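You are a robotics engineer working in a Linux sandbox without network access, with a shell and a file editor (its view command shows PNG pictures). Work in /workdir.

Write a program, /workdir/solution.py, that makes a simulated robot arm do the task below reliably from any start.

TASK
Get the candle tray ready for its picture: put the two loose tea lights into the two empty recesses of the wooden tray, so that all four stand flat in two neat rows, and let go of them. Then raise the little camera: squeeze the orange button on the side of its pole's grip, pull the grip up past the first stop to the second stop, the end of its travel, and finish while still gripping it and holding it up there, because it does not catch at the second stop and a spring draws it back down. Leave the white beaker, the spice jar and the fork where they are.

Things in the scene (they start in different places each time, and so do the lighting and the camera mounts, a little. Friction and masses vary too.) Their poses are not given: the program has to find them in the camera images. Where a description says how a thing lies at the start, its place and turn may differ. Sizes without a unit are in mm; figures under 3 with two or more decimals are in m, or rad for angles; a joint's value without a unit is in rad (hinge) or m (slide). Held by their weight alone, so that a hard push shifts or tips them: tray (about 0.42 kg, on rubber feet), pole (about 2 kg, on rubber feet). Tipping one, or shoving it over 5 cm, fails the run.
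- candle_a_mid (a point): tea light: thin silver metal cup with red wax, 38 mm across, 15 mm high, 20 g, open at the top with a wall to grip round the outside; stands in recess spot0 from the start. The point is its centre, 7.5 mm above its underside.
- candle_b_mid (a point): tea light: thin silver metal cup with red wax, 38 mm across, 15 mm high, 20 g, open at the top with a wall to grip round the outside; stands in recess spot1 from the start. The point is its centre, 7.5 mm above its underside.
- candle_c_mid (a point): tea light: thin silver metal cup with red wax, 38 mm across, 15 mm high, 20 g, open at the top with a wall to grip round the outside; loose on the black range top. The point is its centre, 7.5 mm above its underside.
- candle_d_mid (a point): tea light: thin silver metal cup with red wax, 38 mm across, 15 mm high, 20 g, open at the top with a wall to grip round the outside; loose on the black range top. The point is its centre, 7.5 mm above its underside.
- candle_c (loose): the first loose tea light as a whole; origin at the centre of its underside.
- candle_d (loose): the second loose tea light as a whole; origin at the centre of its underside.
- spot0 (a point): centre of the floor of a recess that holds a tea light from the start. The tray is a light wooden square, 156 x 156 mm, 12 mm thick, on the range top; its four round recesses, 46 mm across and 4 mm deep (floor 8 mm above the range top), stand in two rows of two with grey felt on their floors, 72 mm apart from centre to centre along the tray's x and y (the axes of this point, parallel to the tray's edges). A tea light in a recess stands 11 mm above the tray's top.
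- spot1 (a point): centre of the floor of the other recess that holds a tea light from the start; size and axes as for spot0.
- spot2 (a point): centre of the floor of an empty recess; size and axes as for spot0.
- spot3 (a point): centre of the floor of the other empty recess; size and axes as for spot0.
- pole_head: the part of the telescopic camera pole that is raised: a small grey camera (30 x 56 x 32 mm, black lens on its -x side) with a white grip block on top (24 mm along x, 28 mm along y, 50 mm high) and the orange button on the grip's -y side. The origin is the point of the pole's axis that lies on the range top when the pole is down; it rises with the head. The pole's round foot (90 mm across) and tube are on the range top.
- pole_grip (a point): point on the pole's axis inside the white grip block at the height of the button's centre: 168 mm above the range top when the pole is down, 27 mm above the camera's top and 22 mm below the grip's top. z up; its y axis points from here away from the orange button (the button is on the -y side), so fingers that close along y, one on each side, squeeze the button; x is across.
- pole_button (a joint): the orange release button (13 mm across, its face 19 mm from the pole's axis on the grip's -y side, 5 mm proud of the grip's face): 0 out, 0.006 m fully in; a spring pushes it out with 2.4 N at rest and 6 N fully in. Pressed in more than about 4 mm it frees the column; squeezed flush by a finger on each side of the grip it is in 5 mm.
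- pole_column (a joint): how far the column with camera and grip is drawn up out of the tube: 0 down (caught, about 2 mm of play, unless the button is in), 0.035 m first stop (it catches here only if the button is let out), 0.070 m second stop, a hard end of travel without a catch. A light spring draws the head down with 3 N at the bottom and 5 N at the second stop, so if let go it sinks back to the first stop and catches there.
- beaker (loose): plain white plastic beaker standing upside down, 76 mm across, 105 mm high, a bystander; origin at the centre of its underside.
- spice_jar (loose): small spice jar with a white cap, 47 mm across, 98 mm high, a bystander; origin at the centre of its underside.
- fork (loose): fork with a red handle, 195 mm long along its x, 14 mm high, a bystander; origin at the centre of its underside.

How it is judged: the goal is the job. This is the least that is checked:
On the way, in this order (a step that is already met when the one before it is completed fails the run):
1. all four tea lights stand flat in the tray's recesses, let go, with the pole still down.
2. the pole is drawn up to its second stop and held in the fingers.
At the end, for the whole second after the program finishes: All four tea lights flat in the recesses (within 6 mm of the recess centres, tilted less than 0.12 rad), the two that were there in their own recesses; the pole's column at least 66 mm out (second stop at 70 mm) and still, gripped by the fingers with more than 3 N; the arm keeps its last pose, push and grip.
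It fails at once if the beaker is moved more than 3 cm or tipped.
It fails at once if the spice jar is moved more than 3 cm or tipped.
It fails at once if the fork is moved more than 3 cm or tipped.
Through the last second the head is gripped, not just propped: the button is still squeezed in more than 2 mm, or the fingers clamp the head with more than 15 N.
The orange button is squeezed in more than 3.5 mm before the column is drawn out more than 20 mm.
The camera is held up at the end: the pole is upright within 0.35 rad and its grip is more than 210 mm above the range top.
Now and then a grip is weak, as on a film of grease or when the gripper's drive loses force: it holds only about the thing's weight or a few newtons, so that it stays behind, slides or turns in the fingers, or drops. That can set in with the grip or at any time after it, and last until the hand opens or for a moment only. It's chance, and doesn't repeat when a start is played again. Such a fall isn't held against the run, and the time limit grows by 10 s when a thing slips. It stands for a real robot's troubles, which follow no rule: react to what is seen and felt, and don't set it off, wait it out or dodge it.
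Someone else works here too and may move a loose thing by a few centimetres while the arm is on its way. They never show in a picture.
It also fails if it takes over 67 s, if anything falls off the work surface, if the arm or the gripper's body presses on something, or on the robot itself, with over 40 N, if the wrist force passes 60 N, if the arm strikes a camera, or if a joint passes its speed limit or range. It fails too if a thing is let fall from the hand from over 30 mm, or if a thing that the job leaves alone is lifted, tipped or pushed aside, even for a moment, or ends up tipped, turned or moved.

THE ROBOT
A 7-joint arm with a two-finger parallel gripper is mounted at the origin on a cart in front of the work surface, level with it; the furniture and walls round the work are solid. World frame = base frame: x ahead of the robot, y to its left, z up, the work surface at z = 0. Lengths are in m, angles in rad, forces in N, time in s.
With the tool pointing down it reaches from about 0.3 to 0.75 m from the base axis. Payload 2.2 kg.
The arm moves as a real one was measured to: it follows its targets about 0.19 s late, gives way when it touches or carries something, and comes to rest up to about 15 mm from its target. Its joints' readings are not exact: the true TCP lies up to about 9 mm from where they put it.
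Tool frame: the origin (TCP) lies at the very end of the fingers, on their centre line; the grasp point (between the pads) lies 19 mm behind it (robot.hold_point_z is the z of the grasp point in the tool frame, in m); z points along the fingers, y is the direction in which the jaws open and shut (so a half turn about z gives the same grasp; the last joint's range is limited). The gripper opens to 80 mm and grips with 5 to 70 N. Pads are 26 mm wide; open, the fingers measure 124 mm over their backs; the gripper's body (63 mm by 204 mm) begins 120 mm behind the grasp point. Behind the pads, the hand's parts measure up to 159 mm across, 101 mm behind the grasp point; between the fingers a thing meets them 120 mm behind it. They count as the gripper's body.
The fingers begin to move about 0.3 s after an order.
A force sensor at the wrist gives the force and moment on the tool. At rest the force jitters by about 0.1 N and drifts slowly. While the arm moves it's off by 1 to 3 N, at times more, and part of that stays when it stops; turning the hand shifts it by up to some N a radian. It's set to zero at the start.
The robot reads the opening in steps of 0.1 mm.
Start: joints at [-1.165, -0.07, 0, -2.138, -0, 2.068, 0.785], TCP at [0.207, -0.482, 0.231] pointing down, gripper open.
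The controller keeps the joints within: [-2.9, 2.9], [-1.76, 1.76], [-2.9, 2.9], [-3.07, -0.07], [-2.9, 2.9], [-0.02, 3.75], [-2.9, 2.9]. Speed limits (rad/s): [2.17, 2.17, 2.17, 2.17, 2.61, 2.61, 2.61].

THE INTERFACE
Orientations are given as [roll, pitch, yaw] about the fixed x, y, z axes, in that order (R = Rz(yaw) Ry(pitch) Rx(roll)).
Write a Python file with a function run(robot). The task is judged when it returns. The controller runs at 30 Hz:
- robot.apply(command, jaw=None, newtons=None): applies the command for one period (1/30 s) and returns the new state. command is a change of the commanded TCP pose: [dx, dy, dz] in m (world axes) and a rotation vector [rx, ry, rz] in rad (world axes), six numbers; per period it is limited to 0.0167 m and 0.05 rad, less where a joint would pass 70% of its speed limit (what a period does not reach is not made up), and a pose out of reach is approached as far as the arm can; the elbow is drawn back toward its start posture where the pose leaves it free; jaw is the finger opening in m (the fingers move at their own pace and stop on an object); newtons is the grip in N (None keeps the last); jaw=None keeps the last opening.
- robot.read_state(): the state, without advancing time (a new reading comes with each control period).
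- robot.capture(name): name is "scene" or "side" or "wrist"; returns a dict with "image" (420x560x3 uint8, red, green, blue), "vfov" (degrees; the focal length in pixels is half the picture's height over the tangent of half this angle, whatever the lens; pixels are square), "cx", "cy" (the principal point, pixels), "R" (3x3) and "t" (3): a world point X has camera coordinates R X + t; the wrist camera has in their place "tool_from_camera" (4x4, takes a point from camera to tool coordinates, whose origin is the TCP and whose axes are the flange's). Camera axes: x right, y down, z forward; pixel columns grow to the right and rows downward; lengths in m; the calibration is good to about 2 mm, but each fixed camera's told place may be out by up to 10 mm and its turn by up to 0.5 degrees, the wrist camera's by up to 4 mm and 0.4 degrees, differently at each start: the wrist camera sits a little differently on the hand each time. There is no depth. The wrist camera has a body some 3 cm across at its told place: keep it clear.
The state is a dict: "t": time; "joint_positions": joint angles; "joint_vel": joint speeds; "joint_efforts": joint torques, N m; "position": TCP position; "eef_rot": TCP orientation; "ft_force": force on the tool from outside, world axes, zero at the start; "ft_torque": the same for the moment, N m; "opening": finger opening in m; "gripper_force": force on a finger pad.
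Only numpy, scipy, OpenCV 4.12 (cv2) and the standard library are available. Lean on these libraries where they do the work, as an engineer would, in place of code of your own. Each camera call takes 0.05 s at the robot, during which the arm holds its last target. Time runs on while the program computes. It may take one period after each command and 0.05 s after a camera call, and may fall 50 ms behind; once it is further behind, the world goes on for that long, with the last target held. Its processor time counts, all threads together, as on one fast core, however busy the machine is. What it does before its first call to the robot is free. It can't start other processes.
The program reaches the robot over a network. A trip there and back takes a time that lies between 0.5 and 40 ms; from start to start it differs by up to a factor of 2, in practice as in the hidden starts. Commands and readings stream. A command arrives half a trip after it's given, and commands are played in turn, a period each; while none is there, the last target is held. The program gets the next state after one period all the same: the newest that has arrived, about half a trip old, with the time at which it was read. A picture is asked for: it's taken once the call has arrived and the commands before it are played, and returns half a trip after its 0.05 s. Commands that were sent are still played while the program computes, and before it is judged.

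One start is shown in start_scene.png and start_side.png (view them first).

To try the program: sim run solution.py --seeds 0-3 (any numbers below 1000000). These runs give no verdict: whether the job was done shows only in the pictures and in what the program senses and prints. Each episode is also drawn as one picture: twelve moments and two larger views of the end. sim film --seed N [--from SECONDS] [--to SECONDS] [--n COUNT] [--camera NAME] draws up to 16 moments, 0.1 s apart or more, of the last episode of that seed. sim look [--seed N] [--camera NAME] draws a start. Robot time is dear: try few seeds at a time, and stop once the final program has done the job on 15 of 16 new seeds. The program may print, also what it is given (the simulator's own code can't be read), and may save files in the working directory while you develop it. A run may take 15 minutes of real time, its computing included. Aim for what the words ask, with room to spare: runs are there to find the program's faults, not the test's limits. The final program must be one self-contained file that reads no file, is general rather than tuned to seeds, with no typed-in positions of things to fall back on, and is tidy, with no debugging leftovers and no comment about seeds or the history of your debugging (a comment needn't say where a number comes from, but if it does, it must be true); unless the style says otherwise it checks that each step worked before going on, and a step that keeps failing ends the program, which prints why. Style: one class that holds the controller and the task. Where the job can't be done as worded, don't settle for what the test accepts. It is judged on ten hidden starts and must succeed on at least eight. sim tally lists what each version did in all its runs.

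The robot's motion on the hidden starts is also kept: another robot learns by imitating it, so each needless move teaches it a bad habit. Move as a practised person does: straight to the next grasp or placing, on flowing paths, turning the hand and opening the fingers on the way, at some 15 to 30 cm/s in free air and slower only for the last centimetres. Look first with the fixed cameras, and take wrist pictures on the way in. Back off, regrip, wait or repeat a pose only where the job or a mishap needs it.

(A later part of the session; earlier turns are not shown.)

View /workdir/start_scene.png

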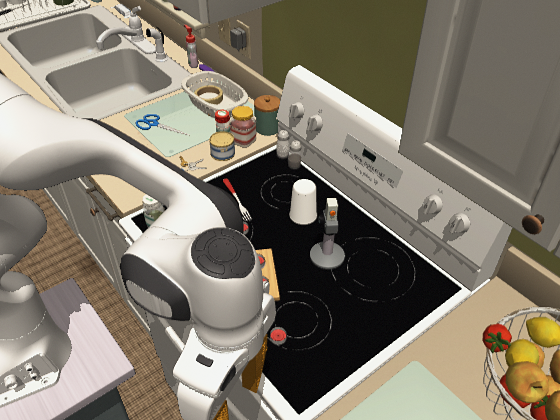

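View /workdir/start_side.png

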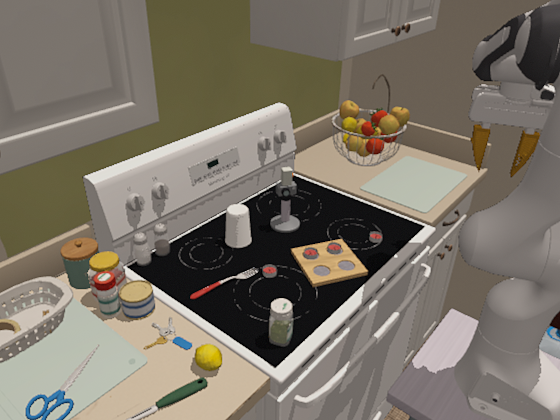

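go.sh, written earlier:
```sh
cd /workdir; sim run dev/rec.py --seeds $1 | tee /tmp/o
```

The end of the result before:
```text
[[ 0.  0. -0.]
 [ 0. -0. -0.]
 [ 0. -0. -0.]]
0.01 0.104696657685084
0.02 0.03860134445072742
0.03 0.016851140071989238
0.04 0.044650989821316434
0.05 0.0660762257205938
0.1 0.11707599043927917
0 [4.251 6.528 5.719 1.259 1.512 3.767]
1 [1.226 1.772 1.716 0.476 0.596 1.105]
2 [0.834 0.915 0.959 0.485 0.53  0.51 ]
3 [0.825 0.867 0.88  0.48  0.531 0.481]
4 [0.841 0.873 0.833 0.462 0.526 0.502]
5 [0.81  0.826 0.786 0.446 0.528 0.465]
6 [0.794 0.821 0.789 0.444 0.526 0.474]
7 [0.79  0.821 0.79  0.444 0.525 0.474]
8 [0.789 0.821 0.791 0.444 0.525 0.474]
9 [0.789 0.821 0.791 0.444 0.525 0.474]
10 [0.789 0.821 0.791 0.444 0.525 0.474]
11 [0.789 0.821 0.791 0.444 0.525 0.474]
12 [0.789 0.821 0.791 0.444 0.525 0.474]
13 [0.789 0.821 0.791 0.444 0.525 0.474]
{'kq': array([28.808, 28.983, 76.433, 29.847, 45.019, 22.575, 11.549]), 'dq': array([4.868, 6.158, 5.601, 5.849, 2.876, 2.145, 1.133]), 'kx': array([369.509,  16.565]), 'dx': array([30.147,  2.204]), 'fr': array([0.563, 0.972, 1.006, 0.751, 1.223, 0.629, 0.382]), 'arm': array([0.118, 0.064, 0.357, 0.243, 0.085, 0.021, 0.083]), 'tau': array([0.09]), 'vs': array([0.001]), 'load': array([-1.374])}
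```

```bash
cd /workdir; cp solution.py dev/v1.py; PYTHONPATH=$PYTHONPATH:dev python3 - <<'E'
from ed import *
rep("""PAD_HALF = 0.013
""","""PAD_HALF = 0.013
""")
rep("""# Tea lights and tray
""","""# The arm's links (a, d, twist in quarter turns), and its servo as fitted to recorded motion
LINKS = [(0, 0.333, 0), (0, 0, -1), (0, 0.316, 1), (0.0825, 0, 1), (-0.0825, 0.384, -1), (0, 0, 1), (0.088, 0, 1)]
FLANGE, TOOL = 0.107, 0.312     # from the last joint
JOINT_SPRING, FLANGE_SPRING = np.diag([29, 29, 76, 30, 45, 23, 11.5]), np.diag([370] * 3 + [16.5] * 3)
JOINT_DAMPER, FLANGE_DAMPER = np.diag([4.9, 6.2, 5.6, 5.8, 2.9, 2.1, 1.1]), np.diag([30] * 3 + [2.2] * 3)
JOINT_FRICTION = np.array([0.56, 0.97, 1.0, 0.75, 1.2, 0.63, 0.38])
SAG_FORCE, ELBOW_RETURN = 1.4, 0.9
TUNE = dict(k=3.0, v0=0.01, rate=0.4, c=0.8, ki=1.0, kp=0.1, lag=0.22, lam=0.1, calm=0.1, fv=0.4)

# Tea lights and tray
""")
rep("""        self.miss_before = np.zeros(6)
        self.rising = 0.0               # -1 after sinking, +1 after rising: which way the joints' friction acts
""","""        self.twist = np.zeros(6)        # the reference's speed, smoothed
        self.drag = np.zeros(7)         # share of each joint's friction that is being pushed against
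""")
between("    def tick(self","    @staticmethod\n    def interpolate",'''    @staticmethod
    def jacobians(joints):
        """The Jacobians of the flange and of the TCP."""
        frame, axes, origins = np.eye(4), [], []
        for (a, d, twist), angle in zip(LINKS, joints):
            ct, st, c, s = 1 - abs(twist), twist, np.cos(angle), np.sin(angle)
            frame = frame @ [[c, -s, 0, a], [s * ct, c * ct, -st, -st * d], [s * st, c * st, ct, ct * d], [0, 0, 0, 1]]
            axes.append(frame[:3, 2])
            origins.append(frame[:3, 3])
        return [np.c_[np.cross(axes, origins[-1] + length * axes[-1] - origins), axes].T for length in (FLANGE, TOOL)]

    def feed_forward(self, correction):
        """How far to lead the arm so that its soft servo overcomes friction and sag and lags evenly."""
        joints = self.state["joint_positions"]
        flange, tool = self.jacobians(joints)
        spring = JOINT_SPRING + flange.T @ FLANGE_SPRING @ flange
        damper = JOINT_DAMPER + flange.T @ FLANGE_DAMPER @ flange
        inverse = np.linalg.pinv(tool)
        elbow = -ELBOW_RETURN * joints[2] * (np.eye(7) - inverse @ tool)[2]
        speeds = inverse @ self.twist
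        self.drag += TUNE["rate"] * (np.tanh((speeds + elbow + inverse @ correction) / TUNE["v0"]) - self.drag)
        torques = TUNE["c"] * JOINT_FRICTION * self.drag + damper @ (speeds + elbow) + SAG_FORCE * flange[2]
        return tool @ np.linalg.solve(spring, torques) - TUNE["lam"] * self.twist

    def tick(self, ref, adapt=1):
        """Command one period toward the reference pose; `adapt` masks the axes whose miss is corrected."""
        change = (ref - self.ref) / DT
        self.twist += TUNE["fv"] * (np.r_[change[:3], 0, 0, change[3]] - self.twist)
        self.ref = np.array(ref, float)
        # In fast motion the miss is mostly lag, which passes by itself
        miss = self.miss * adapt / (1 + (self.pace / TUNE["calm"]) ** 2)
        limit = np.repeat([0.015, 0.04], 3)
        self.bias = np.clip(self.bias + TUNE["ki"] * DT * miss, -limit, limit)
        lead = self.bias + TUNE["kp"] * miss + self.feed_forward(TUNE["k"] * miss)

        position = self.ref[:3] + lead[:3]
        rotation = Rotation.from_rotvec(lead[3:]) * self.downward(self.ref[3])
        step = np.r_[position - self.sent_position, (rotation * self.sent_rotation.inv()).as_rotvec()]
        step /= max(1, np.linalg.norm(step[:3]) / 0.016, np.linalg.norm(step[3:]) / 0.048)
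        self.sent_position = self.sent_position + step[:3]
        self.sent_rotation = Rotation.from_rotvec(step[3:]) * self.sent_rotation
        self.state = self.robot.apply(step, jaw=self.jaw, newtons=self.grip)

        self.readings = self.readings[-30:] + [self.state]
        self.history = self.history[-30:] + [np.r_[self.state["t"], self.ref]]
        history = np.array(self.history)
        due = self.interpolate(self.state["t"] - TUNE["lag"], history[:, 0], history[:, 1:])
        reached = Rotation.from_euler("xyz", self.state["eef_rot"])
        self.miss = np.r_[due[:3] - self.state["position"], (self.downward(due[3]) * reached.inv()).as_rotvec()]
        self.pace = np.linalg.norm((self.ref - due) * [1, 1, 1, 0.2]) / LAG

''')
rep("""        self.twist = np.zeros(6)  ""","""        self.pace = 0.0                 # the reference's recent speed
        self.twist = np.zeros(6)  """)
save()
E
cat > dev/loop.py <<'E'
import sys,pickle,importlib,numpy as np
sys.path.insert(0,'/workdir')
from arm import *
from types import SimpleNamespace as NS
X,KN=pickle.load(open('/workdir/data/arm.pkl','rb'))
class Sim:
    def __init__(s,rng):
        s.P=unpack(X.copy());s.P['fr']=s.P['fr']*rng.uniform(.75,1.25,7);s.P['load']=s.P['load']+rng.uniform(-.7,.7);s.P['tau']=s.P['tau']+rng.uniform(-.015,.02)
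        s.q=Q0.copy();s.v=np.zeros(7);s.u=Q0.copy();s.qd=Q0.copy();s.prev=Q0.copy();s.p,s.R,_=kin(Q0);s.t=0;s.k=kin(s.q,True);s.log=[];s.cmds=[]
    def read_state(s):
        return dict(t=s.t,position=s.k[0],eef_rot=Ro.from_matrix(s.k[1]).as_euler('xyz'),joint_positions=s.q.copy(),ft_force=np.zeros(3),opening=.035)
    def adv(s):
        m=mats(s.P,*s.k[3:])
        for _ in range(4): s.q,s.v,s.u=step(s.P,*m,s.q,s.v,s.u,s.prev,1/120)
        s.prev=s.qd;s.t+=1/30;s.k=kin(s.q,True);s.log.append(s.k[0])
    def apply(s,c,jaw=None,newtons=None):
        s.p=s.p+c[:3];s.R=Ro.from_rotvec(c[3:]).as_matrix()@s.R;s.qd=ik(s.qd,s.p,s.R,KN);s.cmds.append(c[:3]);s.adv();return s.read_state()
def episode(a):
    mod,seed,tune=a;S=importlib.import_module(mod)
    if tune: S.TUNE.update(tune)
    rng=np.random.default_rng(seed);R=Sim(rng);T=S.CandleTrayTask(R);T.add_thing('beaker',[.9,0,0,0]);out=[]
    def wv(): R.adv();R.adv();T.state=R.read_state()
    T.wrist_view=wv
    for kind in ('pick','place','pick','place','pole'):
        lo,hi={'pick':([.4,-.35],[.66,.23]),'place':([.44,-.2],[.62,.1]),'pole':([.5,-.36],[.63,-.16])}[kind]
        g=np.r_[rng.uniform(lo,hi),dict(pick=.008,place=.016,pole=.154)[kind],np.clip(T.ref[3]+rng.normal()*.6*(rng.random()<.6),-1.4,1.4)];d=np.r_[rng.normal(size=2)*.015,0,0]
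        look=lambda v,goal:g+d*(R.k[0][2]-g[2]-.03)
        kw=dict(pick=dict(above=.13,guard=.025,tolerance=.005),place=dict(above=.09,guard=.012,tolerance=.002),pole=dict(above=.11,guard=.055,tolerance=.004,straight=.05))[kind]
        t0=R.t;n0=len(R.log);c0=len(R.cmds);r=T.approach(g+np.r_[rng.normal(size=2)*.005,0,0],look,.06,touch=(0,0),**kw);t1=R.t
        for n in range(15): T.tick(T.ref,adapt=n<12)
        P=np.array(R.log[n0:]);e=P-g[:3];k=len(e)-np.argmax(e[::-1,2]>.005);l=np.linalg.norm(e[:,:2],axis=1)
        j=np.argmax(P[:,2]>P[0,2]+.013);C=np.array(R.cmds[c0:])
        out.append([l[min(k,len(l)-1)]*1e3,l[k-1:].max()*1e3,l[-1]*1e3,-e[k-1:,2].min()*1e3,e[-1,2]*1e3,t1-t0,np.linalg.norm(P[j,:2]-P[0,:2])*1e3,np.sqrt((np.diff(C,axis=0)**2).sum(1).mean())*1e3,r is not None])
    return out
def report(o):
    o=np.array(o).reshape(-1,9);print('   insert, max-after, final, z-under, z-final, time, lift-dev, cmd-jerk, fail\n   rms',np.sqrt((o**2).mean(0)).round(2),'\n   max',o.max(0).round(2))
if __name__=='__main__':
    from multiprocessing import Pool
    np.set_printoptions(suppress=True,linewidth=200)
    with Pool(4) as p:
        for m in sys.argv[1:]: print(m);report(p.map(episode,[(m,s,None) for s in range(100,116)]))
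E
export OMP_NUM_THREADS=1 OPENBLAS_NUM_THREADS=1; time python3 dev/loop.py v1 solution
```

```text
v1
   insert, max-after, final, z-under, z-final, time, lift-dev, cmd-jerk, fail
   rms [2.45 2.78 1.35 1.8  1.64 3.11 2.05 0.76 0.  ] 
   max [4.85 5.32 2.98 4.03 1.82 4.73 4.79 1.1  0.  ]
solution
   insert, max-after, final, z-under, z-final, time, lift-dev, cmd-jerk, fail
   rms [0.93 1.17 0.81 0.36 0.32 2.95 1.65 0.71 0.  ] 
   max [2.15 2.44 2.16 0.84 0.66 4.73 4.41 0.95 0.  ]

real	0m6.677s
user	0m23.950s
sys	0m0.198s
```

```bash
cd /workdir; cat > dev/tune.py <<'E'
from loop import *
import solution as S
from multiprocessing import Pool
np.set_printoptions(suppress=True,linewidth=200,precision=3)
names=list(S.TUNE);m=np.log([S.TUNE[n] for n in names]);sd=np.array([.5,.5,.3,.15,.5,.7,.06,.12,.5,.3]);rng=np.random.default_rng(0)
def mk(x):
    d=dict(zip(names,np.exp(x)));d['rate']=min(d['rate'],.8);d['fv']=min(d['fv'],.8);d['c']=min(d['c'],1.);return d
def cost(o):
    o=np.array(o).reshape(-1,9);r=np.sqrt((o**2).mean(0));return r[0]+r[1]+.5*r[2]+.3*o[:,1].max()+.5*r[3]+.5*r[4]+r[5]+.3*r[6]+1.0*r[7]+10*r[8]
with Pool(4) as p:
    for g in range(9):
        Xs=m+sd*rng.normal(size=(16,len(m)));Xs[0]=m
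        c=np.array([cost(p.map(episode,[('solution',g*8+s,mk(x)) for s in range(8)])) for x in Xs]);o=np.argsort(c)[:5]
        sd=.7*sd+.3*np.sqrt(((Xs[o]-m)**2).mean(0));m=Xs[o].mean(0);print(g,c[0].round(2),c[o].round(2),{k:round(float(v),3) for k,v in mk(m).items()},flush=True)
    report(p.map(episode,[('solution',s,mk(m)) for s in range(100,116)]))
E
export OMP_NUM_THREADS=1 OPENBLAS_NUM_THREADS=1; time python3 dev/tune.py
```

```text
0 7.64 [7.64 7.9  7.94 8.02 8.05] {'k': 2.691, 'v0': 0.012, 'rate': 0.37, 'c': 0.819, 'ki': 1.153, 'kp': 0.082, 'lag': 0.212, 'lam': 0.097, 'calm': 0.085, 'fv': 0.41}
1 7.68 [7.46 7.68 7.95 8.05 8.05] {'k': 2.132, 'v0': 0.007, 'rate': 0.387, 'c': 0.836, 'ki': 0.782, 'kp': 0.132, 'lag': 0.208, 'lam': 0.094, 'calm': 0.065, 'fv': 0.442}
2 7.72 [7.46 7.48 7.72 7.95 8.  ] {'k': 2.297, 'v0': 0.008, 'rate': 0.439, 'c': 0.892, 'ki': 0.801, 'kp': 0.121, 'lag': 0.212, 'lam': 0.094, 'calm': 0.083, 'fv': 0.506}
3 7.67 [7.51 7.56 7.67 7.74 7.78] {'k': 3.055, 'v0': 0.007, 'rate': 0.421, 'c': 0.853, 'ki': 0.808, 'kp': 0.121, 'lag': 0.204, 'lam': 0.093, 'calm': 0.084, 'fv': 0.528}
4 8.02 [7.66 7.98 8.02 8.07 8.13] {'k': 3.887, 'v0': 0.009, 'rate': 0.348, 'c': 0.838, 'ki': 0.966, 'kp': 0.114, 'lag': 0.206, 'lam': 0.094, 'calm': 0.072, 'fv': 0.639}
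5 7.87 [7.44 7.74 7.82 7.87 7.89] {'k': 4.573, 'v0': 0.006, 'rate': 0.329, 'c': 0.836, 'ki': 0.919, 'kp': 0.112, 'lag': 0.21, 'lam': 0.096, 'calm': 0.07, 'fv': 0.672}
6 7.83 [7.72 7.81 7.81 7.83 7.94] {'k': 5.2, 'v0': 0.006, 'rate': 0.323, 'c': 0.851, 'ki': 0.841, 'kp': 0.116, 'lag': 0.21, 'lam': 0.099, 'calm': 0.066, 'fv': 0.8}
7 7.56 [7.23 7.42 7.46 7.49 7.54] {'k': 5.982, 'v0': 0.005, 'rate': 0.284, 'c': 0.859, 'ki': 0.765, 'kp': 0.132, 'lag': 0.207, 'lam': 0.1, 'calm': 0.083, 'fv': 0.712}
8 7.34 [7.31 7.34 7.4  7.47 7.49] {'k': 5.735, 'v0': 0.005, 'rate': 0.312, 'c': 0.861, 'ki': 0.783, 'kp': 0.164, 'lag': 0.206, 'lam': 0.099, 'calm': 0.091, 'fv': 0.747}
   insert, max-after, final, z-under, z-final, time, lift-dev, cmd-jerk, fail
   rms [0.75 1.   0.55 0.61 0.52 2.93 1.5  0.75 0.  ] 
   max [1.66 1.83 1.69 1.29 0.66 4.73 4.57 1.   0.  ]

real	4m17.716s
user	16m8.808s
sys	0m2.619s
```

```bash
cd /workdir; PYTHONPATH=$PYTHONPATH:dev python3 - <<'E'
import ed
from ed import *
import re
between("TUNE = dict","\n# Tea lights","")
for k,v in dict(k="4.5",v0="0.007",rate="0.33",c="0.85",ki="0.8",kp="0.13",lag="LAG",lam="0.1",calm="0.08",fv="0.6").items(): ed.s=ed.s.replace('TUNE["%s"]'%k,v)
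rep("LAG = 0.22 ","LAG = 0.21 ")
rep("WAX_R, WAX_Z = 0.0179, 0.0075\n","RIM_R, WAX_R, WAX_Z, CUP_R = 0.01825, 0.01745, 0.0065, 0.0185   # as they measure in wrist pictures\n")
rep("points = 0.0186 * normals","points = CUP_R * normals")
rep("""            points = WAX_R * normals
            points[:, 2] = np.where(normals @ camera > 0, CANDLE_H, WAX_Z)
            return points, normals
""","""            near = normals @ camera[:, None] > 0
            return np.where(near, self.ring(RIM_R, CANDLE_H, 40), self.ring(WAX_R, WAX_Z, 40)), normals
""")
rep("CANDLE_GRASP_Z = 0.005  ","CANDLE_GRASP_Z = 0.0055 ")
rep("SEATED_WITHIN = 0.005","SEATED_WITHIN = 0.0037      # any further off centre and it may be resting on the recess's rim")
rep("STOP_PRESS = 3.0","STOP_PRESS = 2.5")
rep("np.clip(4 * (r - g - abs(g - b)) / (r + g + 30) - 0.4, 0, 1)","np.clip(4.5 * (r - g - abs(g - b)) / (r + g + 60) - 0.5, 0, 1)")
rep("np.clip(10 * (g - b) / (g + b + 60) - 0.6, 0, 1)","np.clip(np.minimum(10 * (g - b) / (g + b + 60) - 0.6, (g - 50) / 25), 0, 1)")
rep("hang = np.array([0, 0, CANDLE_GRASP_Z])     # its underside in the tool frame","hang = np.array([0, 0, self.state[\"position\"][2] - candle.pose[2]])     # its underside in the tool frame")
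rep("""                hang[:] = held
""","""                hang[:] = held
            self.blank_out(view, hang + np.vstack([self.ring(0.02, 0), self.ring(0.02, -CANDLE_H)]))
""")
between("        hidden = np.zeros(view.image","    @staticmethod\n    def project",'''        view.hidden = np.zeros(view.image.shape[:2], np.uint8)
        outline = [(0, 0), (0.003, 0), (0.017, -0.025), (0.040, -0.075), (0.040, -0.13), (0, -0.13)]
        for side in (-1, 1):
            self.blank_out(view, [(x, side * (half + y), z) for y, z in outline for x in (-PAD_HALF, PAD_HALF)])
        return view

    def blank_out(self, view, corners):
        """Mark the part of a wrist picture that a convex body, given in the tool frame, hides."""
        position, rotation = view.tool
        outline = cv2.convexHull(np.round(self.project(view, position + corners @ rotation.T)).astype(np.int32))
        cv2.fillConvexPoly(view.hidden, outline, 1)
        cv2.polylines(view.hidden, [outline], True, 1, 4)

''')
rep("values[view.hidden] = np.nan","values[view.hidden > 0] = np.nan")
between("    def track_tray","    def at_level",'''    def track_tray(self, view):
        pose = self.tray.pose
        if not self.in_view(view, pose[:3], 20):
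            return False
        stages = [("wood", 14), ("wood", 8), ("wood", 4), ("wood edge", 2), ("wood edge", 2)]
        for search in (False, True) if self.tray.seen else (True,):
            start = self.match_tray(view, pose, 0.036, [pose[3]])[0] if search else pose
            fitted, share, errors = self.fit_edges(view, start, self.tray_edges, stages)
            if share > 0.7 and errors[:3].max() < 0.001:
                self.sighted(self.tray, fitted)
                for recess, candle in self.seated.items():
                    candle.pose[:3], candle.seen = self.recess_position(recess), True
                return True
        return False

''')
rep("(RECESS_FLOOR + 0.001 if sunk else TRAY_TOP)","(RECESS_FLOOR if sunk else TRAY_TOP)")
save()
E
cat > dev/an8.py <<'E'
from rel import *
for seed,D in runs():
    ev=D['ev'];prev=None
    for i,e in enumerate(ev):
        if e['name']=='track_tray' and (e['r'] or ev[i-1]['name'] in('held_candle','open_hand')):
            T,v=replay(D,e);T.tray.seen=prev is not None
            if prev is not None: T.tray.pose=prev
            h=T.held_candle(v,np.array([0,0,.004])) if ev[i-1]['name']=='held_candle' else None
            w=T.fit_wax(v,np.r_[v.tool[0]-[0,0,.004],0]) if h is not None else None
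            if h is not None: T.blank_out(v,h+np.vstack([T.ring(.02,0),T.ring(.02,-.015)]))
            fe=T.fit_edges;o=[]
            def spy(*a,**k): r=fe(*a,**k);o.append(r);return r
            T.fit_edges=spy;r=T.track_tray(v);prev=T.tray.pose if r else prev
            if o: print(seed,'%.1f z%3.0f'%(e['t'],e['pos'][2]*1e3),r,len(o),(o[-1][0]*[1e3,1e3,1e3,57.3]).round(1),'%.2f'%o[-1][1],(o[-1][2]*1e3).round(1),'old',(e['x'][:3]*1e3).round(1),'' if h is None else ((h*1e3).round(1),round(float(v.tool[0][2]-w[2])*1e3,1)))
E
python3 dev/off.py | cut -c1-150; python3 dev/an8.py
```

```text
data/start_00.pkl 0.32 [1.449  1.6597 0.9861] [3, 0] 2 290.0 [0.81 0.82 1.7  1.8  2.82 2.84 1.95 1.98 2.75 1.81 1.85]
data/start_01.pkl 0.3 [ 2.0168 -2.1003  1.8933] [2, 3] 2 300.0 [0.57 0.57 1.99 2.   2.87 2.93 1.9  1.92 2.79 1.85 1.59]
data/start_02.pkl 0.27 [ 2.9125 -1.8573 -0.6344] [2, 3] 2 300.0 [0.68 0.7  1.99 2.   2.19 2.21 1.85 1.86 2.76 1.97 1.62]
data/start_03.pkl 0.3 [-0.3386 -1.0948  1.8019] [3, 0] 2 310.0 [0.55 0.55 2.   2.   2.63 2.71 1.84 1.86 2.85 1.94 1.68]
data/start_04.pkl 0.29 [-3.1591 -2.08   -1.5276] [2, 3] 2 310.0 [0.7  0.72 1.82 1.84 2.75 2.81 1.91 1.97 2.78 1.89 1.59]
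data/start_05.pkl 0.27 [-1.0961 -1.086  -2.8278] [3, 2] 2 310.0 [0.71 0.71 1.95 1.95 2.98 3.   1.95 1.98 2.68 1.84 1.45]
data/start_06.pkl 0.28 [ 0.0194 -2.2165  3.1446] [2, 3] 2 300.0 [0.51 0.51 1.92 1.95 2.91 2.91 1.93 1.97 2.88 1.84 1.68]
data/start_07.pkl 0.28 [-0.0161 -0.107   0.8913] [3, 0] 2 310.0 [0.68 0.69 1.93 1.93 2.98 3.   1.92 1.98 2.84 1.39 1.59]
data/start_08.pkl 0.27 [ 2.0302  1.5674 -1.926 ] [2, 3] 2 280.0 [0.82 0.83 1.87 1.87 2.96 2.99 1.89 1.9  2.5  1.88 1.57]
data/start_09.pkl 0.28 [-0.5349 -2.8245  1.2612] [3, 0] 2 330.0 [0.7  0.7  1.66 1.71 2.92 2.94 1.85 1.86 2.67 1.82 1.15]
data/start_10.pkl 0.28 [1.2922 0.1117 0.8693] [3, 0] 2 310.0 [0.69 0.71 2.   2.   2.9  2.9  1.8  1.8  2.73 1.88 1.39]
data/start_11.pkl 0.28 [ 2.8431 -2.6168 -1.2353] [3, 0] 2 290.0 [0.61 0.61 1.95 1.95 2.95 2.97 1.6  1.6  2.76 1.23 1.44]
0 3.2 z137 True 1 [585.7 -66.5   5.3  85.6] 0.84 [0.1 0.2 0.2 1.5] old [585.7 -66.5   5.3] 
0 6.5 z 83 True 1 [583.3 -67.    3.4  85.7] 0.91 [0.1 0.2 0.3 1.8] old [583.3 -66.9   3.5] (array([-3.2, -0.4,  3.9]), 2.2)
0 6.9 z 98 True 1 [584.3 -69.7   5.1  85.4] 1.00 [0.1 0.2 0.2 1.8] old [584.3 -69.7   5.1] (array([-3.1, -0.3,  4. ]), 1.0)
0 7.3 z 94 True 1 [584.6 -68.7   4.4  85.6] 0.97 [0.1 0.1 0.3 1.6] old [584.6 -68.7   4.5] (array([-3. , -0.4,  4. ]), -0.3)
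0 7.7 z 63 True 1 [584.6 -68.5   4.6  85.7] 0.95 [0.1 0.1 0.2 1.3] old [584.6 -68.5   4.6] (array([-2.9, -0.3,  4. ]), -1.2)
0 7.9 z 43 True 1 [584.7 -68.3   4.   85.7] 0.96 [0.1 0.1 0.2 1.2] old [584.7 -68.3   3.8] (array([-3. , -0.2,  4. ]), -1.0)
0 9.1 z 16 True 1 [584.4 -67.7   4.   85.7] 0.82 [0.1 0.1 0.2 1.4] old [580.2 -67.5   5. ] 
0 9.5 z 16 True 1 [584.4 -67.8   3.9  85.6] 0.83 [0.1 0.1 0.1 1.6] old [584.5 -67.8   3.9] 
0 14.1 z 95 True 1 [584.2 -67.1   5.7  85.2] 0.90 [0.1 0.2 0.4 1.9] old [584.2 -67.1   5.7] (array([-1.3, -0.4,  4. ]), -0.6)
0 14.4 z102 True 1 [584.7 -69.9   4.6  85.6] 1.00 [0.1 0.1 0.3 1.8] old [584.7 -69.9   4.6] (array([-1.1, -0.2,  4. ]), -2.5)
0 14.8 z 91 True 1 [585.  -71.    3.1  85.7] 0.94 [0.1 0.1 0.2 1.4] old [585.  -71.    3.1] (array([-1.2, -0.2,  4. ]), -1.3)
0 15.1 z 64 True 1 [585.1 -69.8   3.4  85.7] 0.98 [0.1 0.1 0.2 1.3] old [585.1 -69.8   3.4] (array([-1.2, -0.2,  4. ]), -0.6)
0 15.4 z 44 True 1 [585.  -69.5   3.3  85.7] 0.98 [0.1 0.1 0.1 1.3] old [585.  -69.6   3.4] (array([-1.2, -0.2,  4. ]), -0.8)
0 16.6 z 16 True 1 [585.  -69.2   3.3  85.6] 0.86 [0.1 0.1 0.1 1.2] old [585.  -69.2   3.3] 
1 6.5 z135 True 1 [514.8  41.4   6.2  26.8] 0.90 [0.3 0.2 0.5 2.7] old [514.8  41.4   6.2] (array([-2.4, -0.1,  4. ]), -1.7)
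1 6.8 z112 True 1 [516.   44.1   5.6  26.3] 0.76 [0.3 0.2 0.5 1.8] old [515.9  44.1   5.7] (array([-2.5,  0.2,  4. ]), 0.0)
1 7.2 z 89 True 1 [516.2  45.6   4.5  26.2] 0.89 [0.1 0.1 0.2 1.5] old [516.2  45.6   4.5] (array([-2.3,  0.1,  4. ]), -1.4)
1 7.5 z 64 True 1 [515.9  46.7   4.5  26.2] 0.94 [0.1 0.1 0.2 1.4] old [516.2  45.6   4.5] (array([-2.3,  0.1,  4. ]), -1.9)
1 7.8 z 45 True 1 [515.3  46.9   5.1  26.1] 0.91 [0.1 0.1 0.2 1.3] old [515.3  46.9   5.1] (array([-2.3,  0. ,  4. ]), -2.0)
1 9.3 z 18 True 2 [515.   47.7   5.   26.1] 0.70 [0.1 0.1 0.1 1.2] old [515.3  46.9   5.1] 
1 14.4 z 99 True 1 [514.3  43.1   2.2  25.8] 1.00 [0.1 0.2 0.4 1.8] old [511.2  48.9   0.2] (array([-0.4, -0.3,  4. ]), 4.1)
1 14.9 z 95 True 1 [515.4  44.9   4.   26. ] 1.00 [0.1 0.1 0.3 1.5] old [515.4  44.9   3.9] (array([-0.4, -0.3,  4. ]), 0.6)
1 15.1 z 85 True 1 [516.6  44.4   4.   26. ] 0.90 [0.1 0.1 0.3 1.4] old [516.6  44.4   3.9] (array([-0.2, -0.1,  4. ]), -0.6)
1 15.5 z 63 True 1 [516.3  44.3   3.3  26.2] 0.96 [0.1 0.1 0.2 1.2] old [516.3  44.3   3.1] (array([-0.3, -0.1,  4. ]), 0.1)
1 15.9 z 42 True 1 [516.3  44.7   3.2  26.2] 0.98 [0.1 0.1 0.2 1.4] old [516.3  44.7   3.3] (array([-0.3, -0.3,  4. ]), 1.1)
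1 17.3 z 16 True 1 [516.2  45.2   3.2  26. ] 0.81 [0.1 0.1 0.1 1.3] old [516.3  44.7   3.3] 
2 6.8 z109 True 1 [ 607.1 -155.4    7.3   68.9] 0.93 [0.1 0.1 0.2 1.2] old [ 607.1 -155.4    7.3] (array([-4.4, -0.3,  3.9]), 0.4)
2 7.1 z 93 True 1 [ 607.  -153.1    4.9   69. ] 1.00 [0.1 0.1 0.2 1.3] old [ 607.  -153.     4.8] (array([-4.3, -0.4,  3.9]), 0.0)
2 7.4 z 64 True 1 [ 606.3 -151.9    4.8   69.1] 0.95 [0.1 0.1 0.2 1.3] old [ 606.2 -151.9    5. ] (array([-4.2, -0.4,  4. ]), -3.5)
2 7.7 z 44 True 1 [ 606.3 -151.5    5.1   69.1] 0.89 [0.1 0.1 0.2 1.3] old [ 606.2 -151.5    5.3] (array([-4.1, -0.4,  4.1]), -4.6)
2 9.3 z 16 True 1 [ 605.9 -150.6    5.2   69.1] 0.73 [0.1 0.1 0.2 1.6] old [ 605.8 -150.6    5.4] 
2 14.6 z 97 True 1 [ 605.7 -151.     7.2   69.1] 1.00 [0.1 0.1 0.3 1.5] old [ 605.7 -151.     7.1] (array([-0.6,  0.3,  4. ]), -0.8)
2 14.9 z101 True 1 [ 606.  -154.3    6.3   69.1] 1.00 [0.1 0.1 0.2 1.4] old [ 606.  -154.3    6.3] (array([-0.6,  0.2,  4. ]), -1.0)
2 15.3 z 91 True 1 [ 606.4 -154.1    4.1   69.1] 1.00 [0.1 0.1 0.2 1.2] old [ 606.4 -154.1    4.1] (array([-0.5,  0.1,  4. ]), -2.1)
2 15.7 z 64 True 1 [ 607.5 -151.9    3.    69.2] 0.85 [0.1 0.1 0.2 1.4] old [ 607.4 -152.     3.1] (array([-0.3,  0. ,  4. ]), -3.4)
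2 16.0 z 42 True 1 [ 607.2 -151.6    3.4   69.2] 0.79 [0.1 0.1 0.2 1.4] old [ 607.2 -151.6    3.4] (array([-0.3, -0. ,  4. ]), -3.6)
2 17.1 z 16 False 2 [ 606.7 -151.3    4.3   69.3] 0.67 [0.1 0.1 0.1 1.2] old [ 606.7 -151.3    4.3] 
3 5.9 z125 False 1 [561.6 -68.    1.1  18.2] 0.65 [0.4 0.4 0.7 3.6] old [561.5 -68.1   1.1] (array([-2.2, -0.2,  4. ]), 0.7)
3 6.3 z111 True 1 [560.  -70.8   5.3  16.9] 0.90 [0.2 0.1 0.4 2.1] old [560.1 -70.8   5.2] (array([-2.3,  0. ,  4. ]), 1.9)
3 6.5 z 90 True 1 [560.5 -69.6   5.2  16.8] 0.95 [0.1 0.1 0.2 1.5] old [560.5 -69.6   5.2] (array([-2.1,  0. ,  4. ]), 0.8)
3 6.9 z 63 True 1 [559.7 -68.8   5.3  16.7] 0.92 [0.1 0.1 0.2 1.4] old [559.7 -68.8   5.4] (array([-2.2,  0. ,  4. ]), 0.9)
3 7.2 z 46 True 1 [559.4 -68.5   5.7  16.7] 0.89 [0.1 0.1 0.2 1.3] old [559.3 -68.5   5.8] (array([-2.1, -0. ,  4. ]), 0.8)
3 8.7 z 16 False 2 [559.  -67.6   5.9  16.7] 0.68 [0.1 0.1 0.1 1.2] old [559.  -67.6   5.9] 
3 13.9 z119 True 1 [558.7 -71.5   6.3  16.5] 0.93 [0.1 0.1 0.2 1.5] old [558.7 -71.5   6.3] (array([-0.7,  0.1,  4. ]), 4.0)
3 14.4 z110 True 1 [560.2 -72.2   4.4  16.7] 1.00 [0.1 0.1 0.2 1.4] old [560.2 -72.2   4.4] (array([-0.6,  0.1,  4. ]), 3.6)
3 14.7 z 87 True 1 [559.4 -70.4   4.3  16.8] 0.98 [0.1 0.1 0.2 1.4] old [559.4 -70.4   4.3] (array([-0.5, -0. ,  4. ]), 1.8)
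3 14.9 z 63 True 1 [559.6 -69.9   2.6  17. ] 0.96 [0.1 0.1 0.2 1.3] old [559.6 -69.9   2.7] (array([-0.4, -0. ,  4. ]), 1.6)
3 15.3 z 42 True 1 [559.3 -69.2   2.9  17. ] 0.94 [0.1 0.1 0.2 1.4] old [559.3 -69.2   2.9] (array([-0.5, -0. ,  4. ]), 2.0)
3 16.7 z 16 True 1 [558.9 -68.9   3.4  17. ] 0.79 [0.1 0.1 0.1 1.2] old [558.9 -68.9   3.4]
```

```bash
cd /workdir; sed -i 's/if share > 0.7 and errors/if share > 0.65 and errors/' solution.py; sh dev/go.sh 2-5; python3 dev/stat.py; python3 dev/rel.py
```

View /workdir/pics/w.png

```text
seed 2: ran (24.07 s, 0.32 s of it while the program computed)
  peaks (forces smoothed over 0.04 s; joint_speed as a share of its limit): {'wrist_N': 11.56, 'joint_speed': 0.41}; upsets: ['candle_c was moved 19 mm at 2.9 s']
  printed:
    Done: four tea lights in the tray, camera held at the second stop.
    key db22df1f t 22.75
seed 3: ran (23.34 s, 0.32 s of it while the program computed)
  peaks (forces smoothed over 0.04 s; joint_speed as a share of its limit): {'wrist_N': 11.54, 'joint_speed': 0.41}; upsets: ['candle_c was moved 25 mm at 6.1 s']
  printed:
    Done: four tea lights in the tray, camera held at the second stop.
    key 7f20bf50 t 22.0167
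seed 4: ran (22.22 s, 0.31 s of it while the program computed)
  peaks (forces smoothed over 0.04 s; joint_speed as a share of its limit): {'wrist_N': 12.33, 'joint_speed': 0.4}
  printed:
    Done: four tea lights in the tray, camera held at the second stop.
    key ba915a1b t 20.8833
seed 5: ran (13.75 s, 0.31 s of it while the program computed)
  peaks (forces smoothed over 0.04 s; joint_speed as a share of its limit): {'wrist_N': 2.68, 'joint_speed': 0.34}
  printed:
    Trying again: no grasp of the tea light: the wrist camera does not show it
    Trying again: no grasp of the tea light: the wrist camera does not show it
    Trying again: no grasp of the tea light: the wrist camera does not show it
    Trying again: no grasp of the tea light: the wrist camera does not show it
    Stopped: the tea lights keep failing; last time no grasp of the tea light: the wrist camera does not show it
    key fbf67cda t 12.4333
seed 2 drawn, picture: /workdir/pics/film_23_2.png
seed 3 drawn, picture: /workdir/pics/film_23_3.png
seed 4 drawn, picture: /workdir/pics/film_23_4.png
seed 5 drawn, picture: /workdir/pics/film_23_5.png
4 run
== seed 2 db22df1f T 22.8
 pick   4.8s len 0.77 top 0.23 yaw  -67> -52> -52 seen +++++  stall 0.13 lift-dev  0.0 miss [0.5 1.2 0.7] bias r 0.3 t-0.7 z-0.1 Fz  0.2 z [2.6 3. ] wax [7.1 8.7] drift 4 
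 place  2.8s len 0.33 top 0.09 yaw  -52> -52> -52 seen -++++  stall 0.13 lift-dev  1.3 miss [ 0.5 -0.5  0.5] bias r 0.6 t-0.0 z 0.1 Fz  2.3 z [4.5 4.7] wax [2.7 1.7] drift 3 
      seated off 0.7 mm
 pick   3.0s len 0.41 top 0.12 yaw  -52> -77> -77 seen +++++  stall 0.13 lift-dev  0.8 miss [0.2 0.3 0.1] bias r 1.2 t 0.1 z 0.3 Fz  0.3 z [3.5 3.4] wax [10.4  9.5] drift 3 
 place  3.2s len 0.45 top 0.10 yaw  -77> -72> -72 seen -++++  stall 0.13 lift-dev  0.8 miss [ 0.4  0.9 -0.2] bias r 0.7 t 1.3 z 0.4 Fz  3.5 z [2.9 3.5] wax [5.2 3.1] drift 3 
      seated off 1.5 mm
 pole   3.4s len 0.44 top 0.26 yaw  -72> -60> -64 seen --+++  stall 0.13 lift-dev  0.6 miss [0.5 0.1 0.6] bias r 0.3 t 1.5 z 0.3 Fz  0.2 z [1.2 2.4] wax [] drift 1 
      pull 2.1s width 26.1 rise 70.6 slide 7.1 end 9.6 max 11.0 Fxy [ 2.1 -0.8] [ 1.6 -0.7] 
== seed 3 7f20bf50 T 22.0
 pick   3.6s len 0.44 top 0.23 yaw  -67> -87> -87 seen +++++  stall 0.10 lift-dev  0.0 miss [0.6 0.1 0.3] bias r 0.4 t-0.6 z-0.1 Fz  0.8 z [4.4 3.9] wax [1.9 2.2] drift 3 
 place  3.4s len 0.52 top 0.15 yaw  -87> -82> -82 seen +++++  stall 0.10 lift-dev  0.8 miss [1.1 0.3 0.6] bias r 0.6 t-0.7 z 0.2 Fz  0.6 z [5.  5.5] wax [-1.1 -2.3] drift 2 
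      seated off 2.1 mm
 pick   3.1s len 0.34 top 0.12 yaw  -82> -82>  -7 seen -++++  stall 0.23 lift-dev  0.6 miss [-0.   0.6  0.4] bias r 0.6 t 0.2 z 0.0 Fz  1.0 z [3.2 3.4] wax [1.9 3.1] drift 4 
 place  3.2s len 0.47 top 0.12 yaw   -7> -22> -22 seen +++++  stall 0.13 lift-dev  0.8 miss [-0.1  1.2 -1.3] bias r 0.1 t 1.2 z 0.4 Fz  6.9 z [2.5 2.9] wax [-0.6 -1.9] drift 3 
      seated off 1.5 mm
 pole   3.1s len 0.42 top 0.25 yaw  -22> -50> -59 seen -++++  stall 0.10 lift-dev  0.9 miss [ 0.5 -0.1  0.4] bias r 0.0 t 1.7 z 0.3 Fz  0.5 z [7.4 5.8] wax [] drift 2 
      pull 2.1s width 26.1 rise 70.5 slide 7.6 end 10.0 max 11.1 Fxy [ 2.3 -0.9] [ 1.8 -0.7] 
== seed 4 ba915a1b T 20.9
 pick   3.5s len 0.39 top 0.23 yaw  -67> -67> -67 seen +++++  stall 0.13 lift-dev  0.0 miss [ 0.1 -0.4  0.5] bias r 0.4 t-0.5 z-0.3 Fz  0.2 z [4.5 3.8] wax [4.9 5.1] drift 3 
 place  2.9s len 0.39 top 0.09 yaw  -67> -67> -67 seen +++++  stall 0.10 lift-dev  0.7 miss [ 0.5 -0.4  0.5] bias r 0.5 t-0.6 z-0.0 Fz  3.1 z [4.7 4.2] wax [ 0.2 -2.1] drift 5 
      seated off 0.7 mm
 pick   3.0s len 0.40 top 0.12 yaw  -67> -32> -32 seen +++++  stall 0.13 lift-dev  0.9 miss [0.2 1.1 0.8] bias r 0.5 t-0.3 z-0.2 Fz  0.8 z [4.4 3.8] wax [4.4 4.7] drift 2 
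 place  2.7s len 0.32 top 0.10 yaw  -32> -12> -12 seen -++++  stall 0.13 lift-dev  1.6 miss [0.1 0.5 0.6] bias r 0.3 t 0.5 z-0.0 Fz  3.4 z [5.  4.3] wax [ 1.  -0.1] drift 0 
      seated off 1.1 mm
 pole   3.2s len 0.45 top 0.27 yaw  -12> -50> -57 seen -++++  stall 0.13 lift-dev  0.5 miss [ 0.5 -0.3  0.2] bias r 0.3 t 1.3 z 0.2 Fz  0.3 z [4.3 3.8] wax [] drift 1 
      pull 2.1s width 26.1 rise 70.6 slide 8.0 end 11.3 max 13.1 Fxy [ 1.6 -0.9] [ 1.4 -0.4] 
== seed 5 fbf67cda T 12.4
 pick   4.9s len 0.58 top 0.23 yaw  -67>  73>  83 seen ++---- stall 0.83 lift-dev  0.0 miss [ 0.2 -0.1  0.4] bias r-0.3 t-0.4 z 0.3 Fz  0.4 z [0. 0.] wax [13.4 15.2] drift 2 the wrist camera does not show it
 pick   2.3s len 0.19 top 0.12 yaw   83>  83>  83 seen ----   stall 0.83 lift-dev  0.8 miss [-0.6  0.4 -0.5] bias r-0.3 t-0.5 z 0.9 Fz  0.3 z [] wax [] drift -1 the wrist camera does not show it
 pick   1.1s len 0.04 top 0.05 yaw   83>  83>  83 seen ---    stall 0.80 lift-dev  0.0 miss [-0.5  0.5 -0.4] bias r-1.0 t-0.3 z 0.4 Fz  0.3 z [] wax [] drift -1 the wrist camera does not show it
 pick   1.1s len 0.04 top 0.05 yaw   83>  83>  83 seen ---    stall 0.80 lift-dev  0.0 miss [-0.5  0.4 -0.4] bias r-1.6 t-0.1 z-0.0 Fz  0.2 z [] wax [] drift -1 the wrist camera does not show it
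 pick   1.1s len 0.04 top 0.05 yaw   83>  83>  83 seen ---    stall 0.80 lift-dev  0.0 miss [-0.5  0.3 -0.3] bias r-2.2 t 0.0 z-0.4 Fz -0.0 z [] wax [] drift -1 the wrist camera does not show it
```

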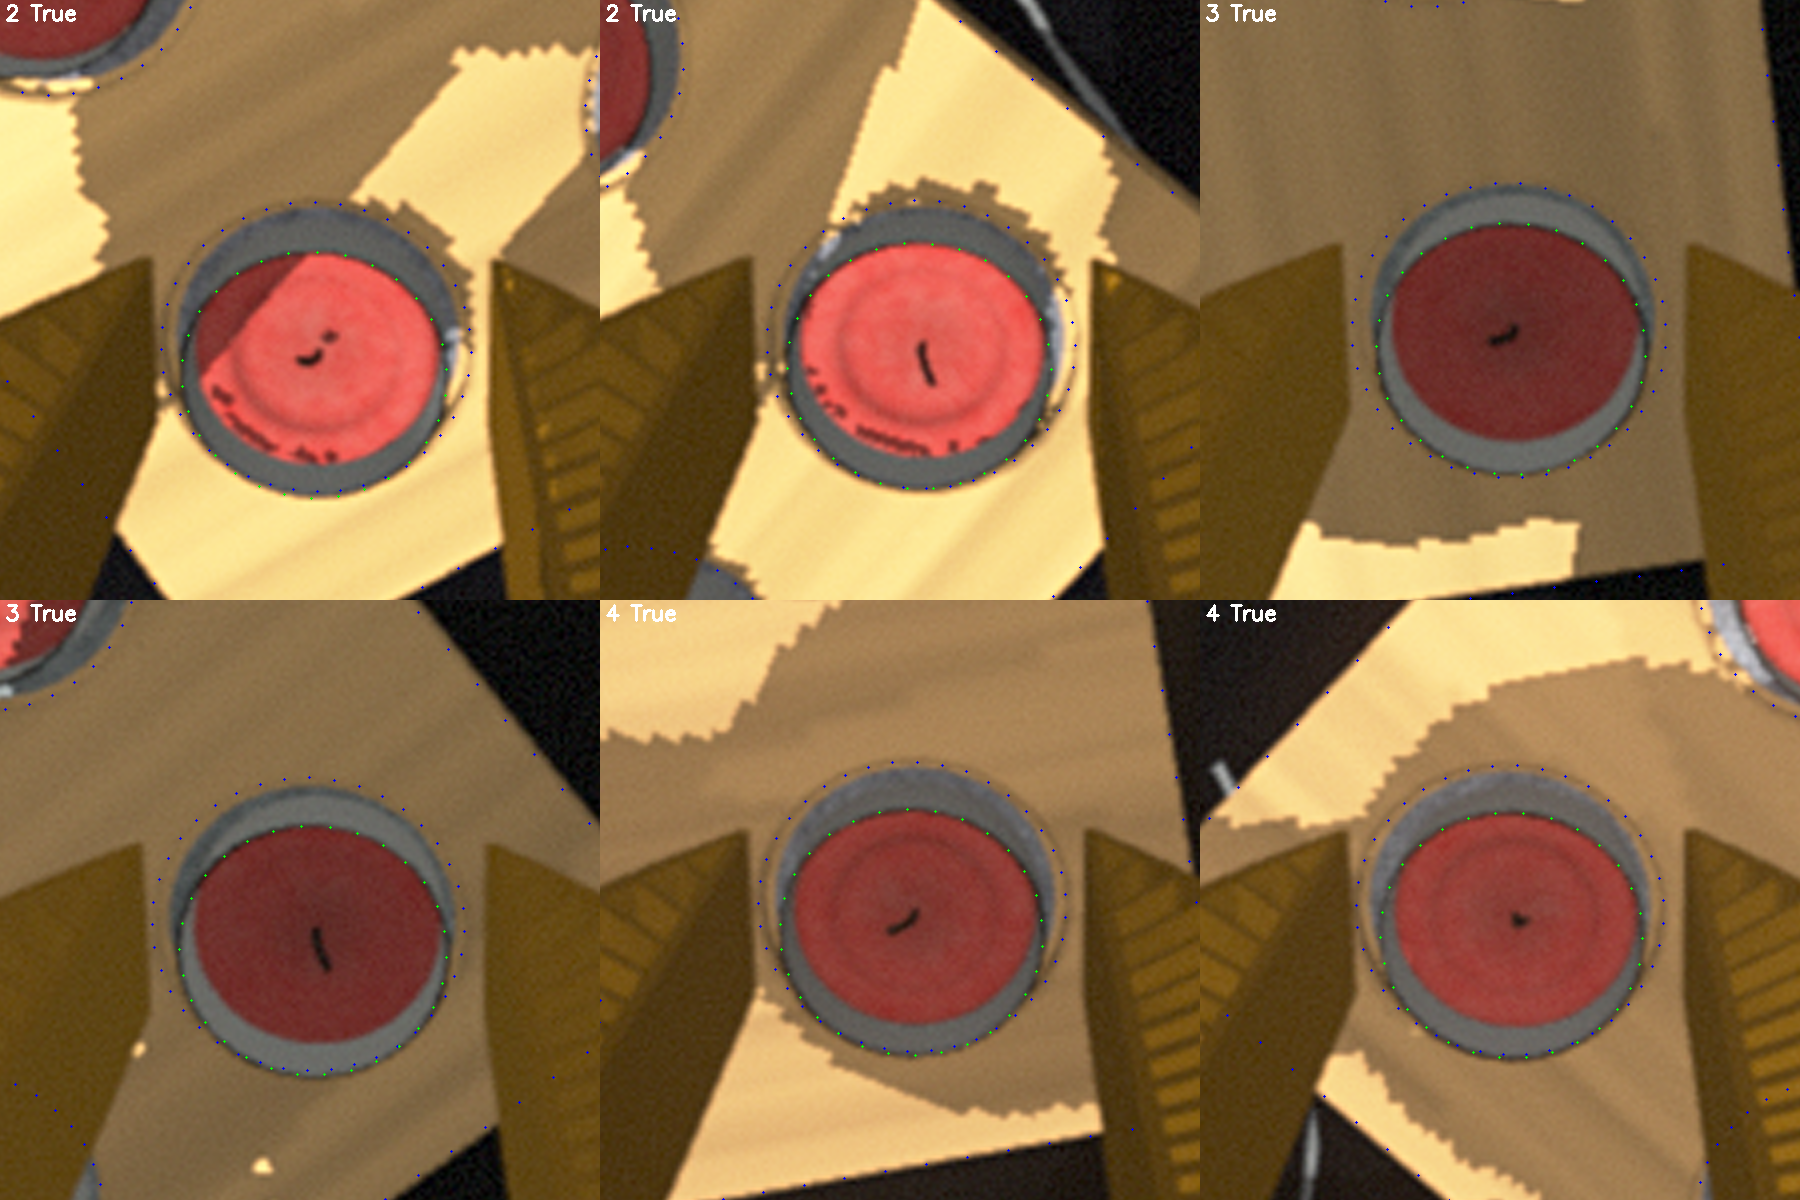

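```bash
cd /workdir; cat > dev/pics.py <<'E'
from rel import *
D=pickle.load(open(f'data/run_{sys.argv[1]}.pkl','rb'));tiles=[]
for i in map(int,sys.argv[2:]):
    p=D['pics'][i];im=p['c']['image'][...,::-1].copy();cv2.putText(im,'%d t=%.1f z=%.0f'%(i,p['s']['t'],p['s']['position'][2]*1e3),(5,20),0,.6,(0,255,0),2);tiles.append(im)
sheet(tiles,3)
E
python3 dev/show.py fbf67cda | head -40; python3 dev/pics.py fbf67cda 0 3 4 5 6 7
```

View /workdir/pics/w.png

```text
 0.00- 0.00 pic 2 survey        [ 206.9 -481.5  229.8] None 
 0.00- 0.00 pic 2 plan_path     [ 206.9 -481.5  229.8] len 0.58 top 0.23 end [ 545.7 -184.2    5.5   73.3] 
 2.84- 2.84 pic 3 track_tray    [ 436.2 -214.7  153.3] False 
 2.84- 2.84 pic 3 track_pole    [ 436.2 -214.7  153.3] False 
 2.84- 2.84 pic 3 fit_wax       [ 436.2 -214.7  153.3] [ 550.4 -198.    13.4    0. ] 
 2.84- 2.84 pic 3 track_candle  [ 436.2 -214.7  153.3] True [ 553.1 -199.1    0.     0. ]
 3.27- 3.27 pic 4 track_tray    [ 518.7 -199.3  110.7] False 
 3.27- 3.27 pic 4 track_pole    [ 518.7 -199.3  110.7] False 
 3.27- 3.27 pic 4 fit_wax       [ 518.7 -199.3  110.7] [ 551.9 -194.2   15.2    0. ] 
 3.27- 3.27 pic 4 track_candle  [ 518.7 -199.3  110.7] True [ 552.8 -196.7    0.     0. ]
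 3.52- 3.52 pic 5 track_tray    [ 542.8 -198.7   77.8] False 
 3.52- 3.52 pic 5 track_pole    [ 542.8 -198.7   77.8] False 
 3.52- 3.52 pic 5 fit_wax       [ 542.8 -198.7   77.8] None 
 3.52- 3.52 pic 5 track_candle  [ 542.8 -198.7   77.8] False 
 3.78- 3.78 pic 6 track_tray    [ 550.9 -196.9   56.3] False 
 3.78- 3.78 pic 6 track_pole    [ 550.9 -196.9   56.3] False 
 3.78- 3.78 pic 6 fit_wax       [ 550.9 -196.9   56.3] None 
 3.78- 3.78 pic 6 track_candle  [ 550.9 -196.9   56.3] False 
 4.22- 4.22 pic 7 track_tray    [ 552.  -196.2   45.3] False 
 4.22- 4.22 pic 7 track_pole    [ 552.  -196.2   45.3] False 
 4.22- 4.22 pic 7 track_candle  [ 552.  -196.2   45.3] False 
 4.62- 4.62 pic 8 track_tray    [ 552.1 -196.6   45.2] False 
 4.62- 4.62 pic 8 track_pole    [ 552.1 -196.6   45.2] False 
 4.62- 4.62 pic 8 track_candle  [ 552.1 -196.6   45.2] False 
 0.00- 4.88 pic 8 approach      [ 552.1 -196.7   45.1] the wrist camera does not show it 
 0.00- 4.88 pic 8 pick          [ 552.1 -196.7   45.1] no grasp of the tea light: the wrist camera does not show it 
 5.36- 5.36 pic 9 track_tray    [ 552.2 -196.7   44.9] False 
 4.88- 5.36 pic10 search_for_candles [ 552.2 -196.7   44.9] None 
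 5.36- 5.36 pic10 plan_path     [ 552.2 -196.7   44.9] len 0.19 top 0.12 end [ 545.4 -185.1    5.5   83.3] 
 5.92- 5.92 pic11 track_tray    [ 550.8 -195.9   74.9] False 
 5.92- 5.92 pic11 track_pole    [ 550.8 -195.9   74.9] False 
 5.92- 5.92 pic11 fit_wax       [ 550.8 -195.9   74.9] None 
 5.92- 5.92 pic11 track_candle  [ 550.8 -195.9   74.9] False 
 6.69- 6.69 pic12 track_tray    [ 544.4 -184.7   50.3] False 
 6.69- 6.69 pic12 track_pole    [ 544.4 -184.7   50.3] False 
 6.69- 6.69 pic12 track_candle  [ 544.4 -184.7   50.3] False 
 7.10- 7.10 pic13 track_tray    [ 545.4 -184.9   44.3] False 
 7.10- 7.10 pic13 track_pole    [ 545.4 -184.9   44.3] False 
 7.10- 7.10 pic13 track_candle  [ 545.4 -184.9   44.3] False 
 7.47- 7.47 pic14 track_tray    [ 546.2 -185.    45.9] False
```

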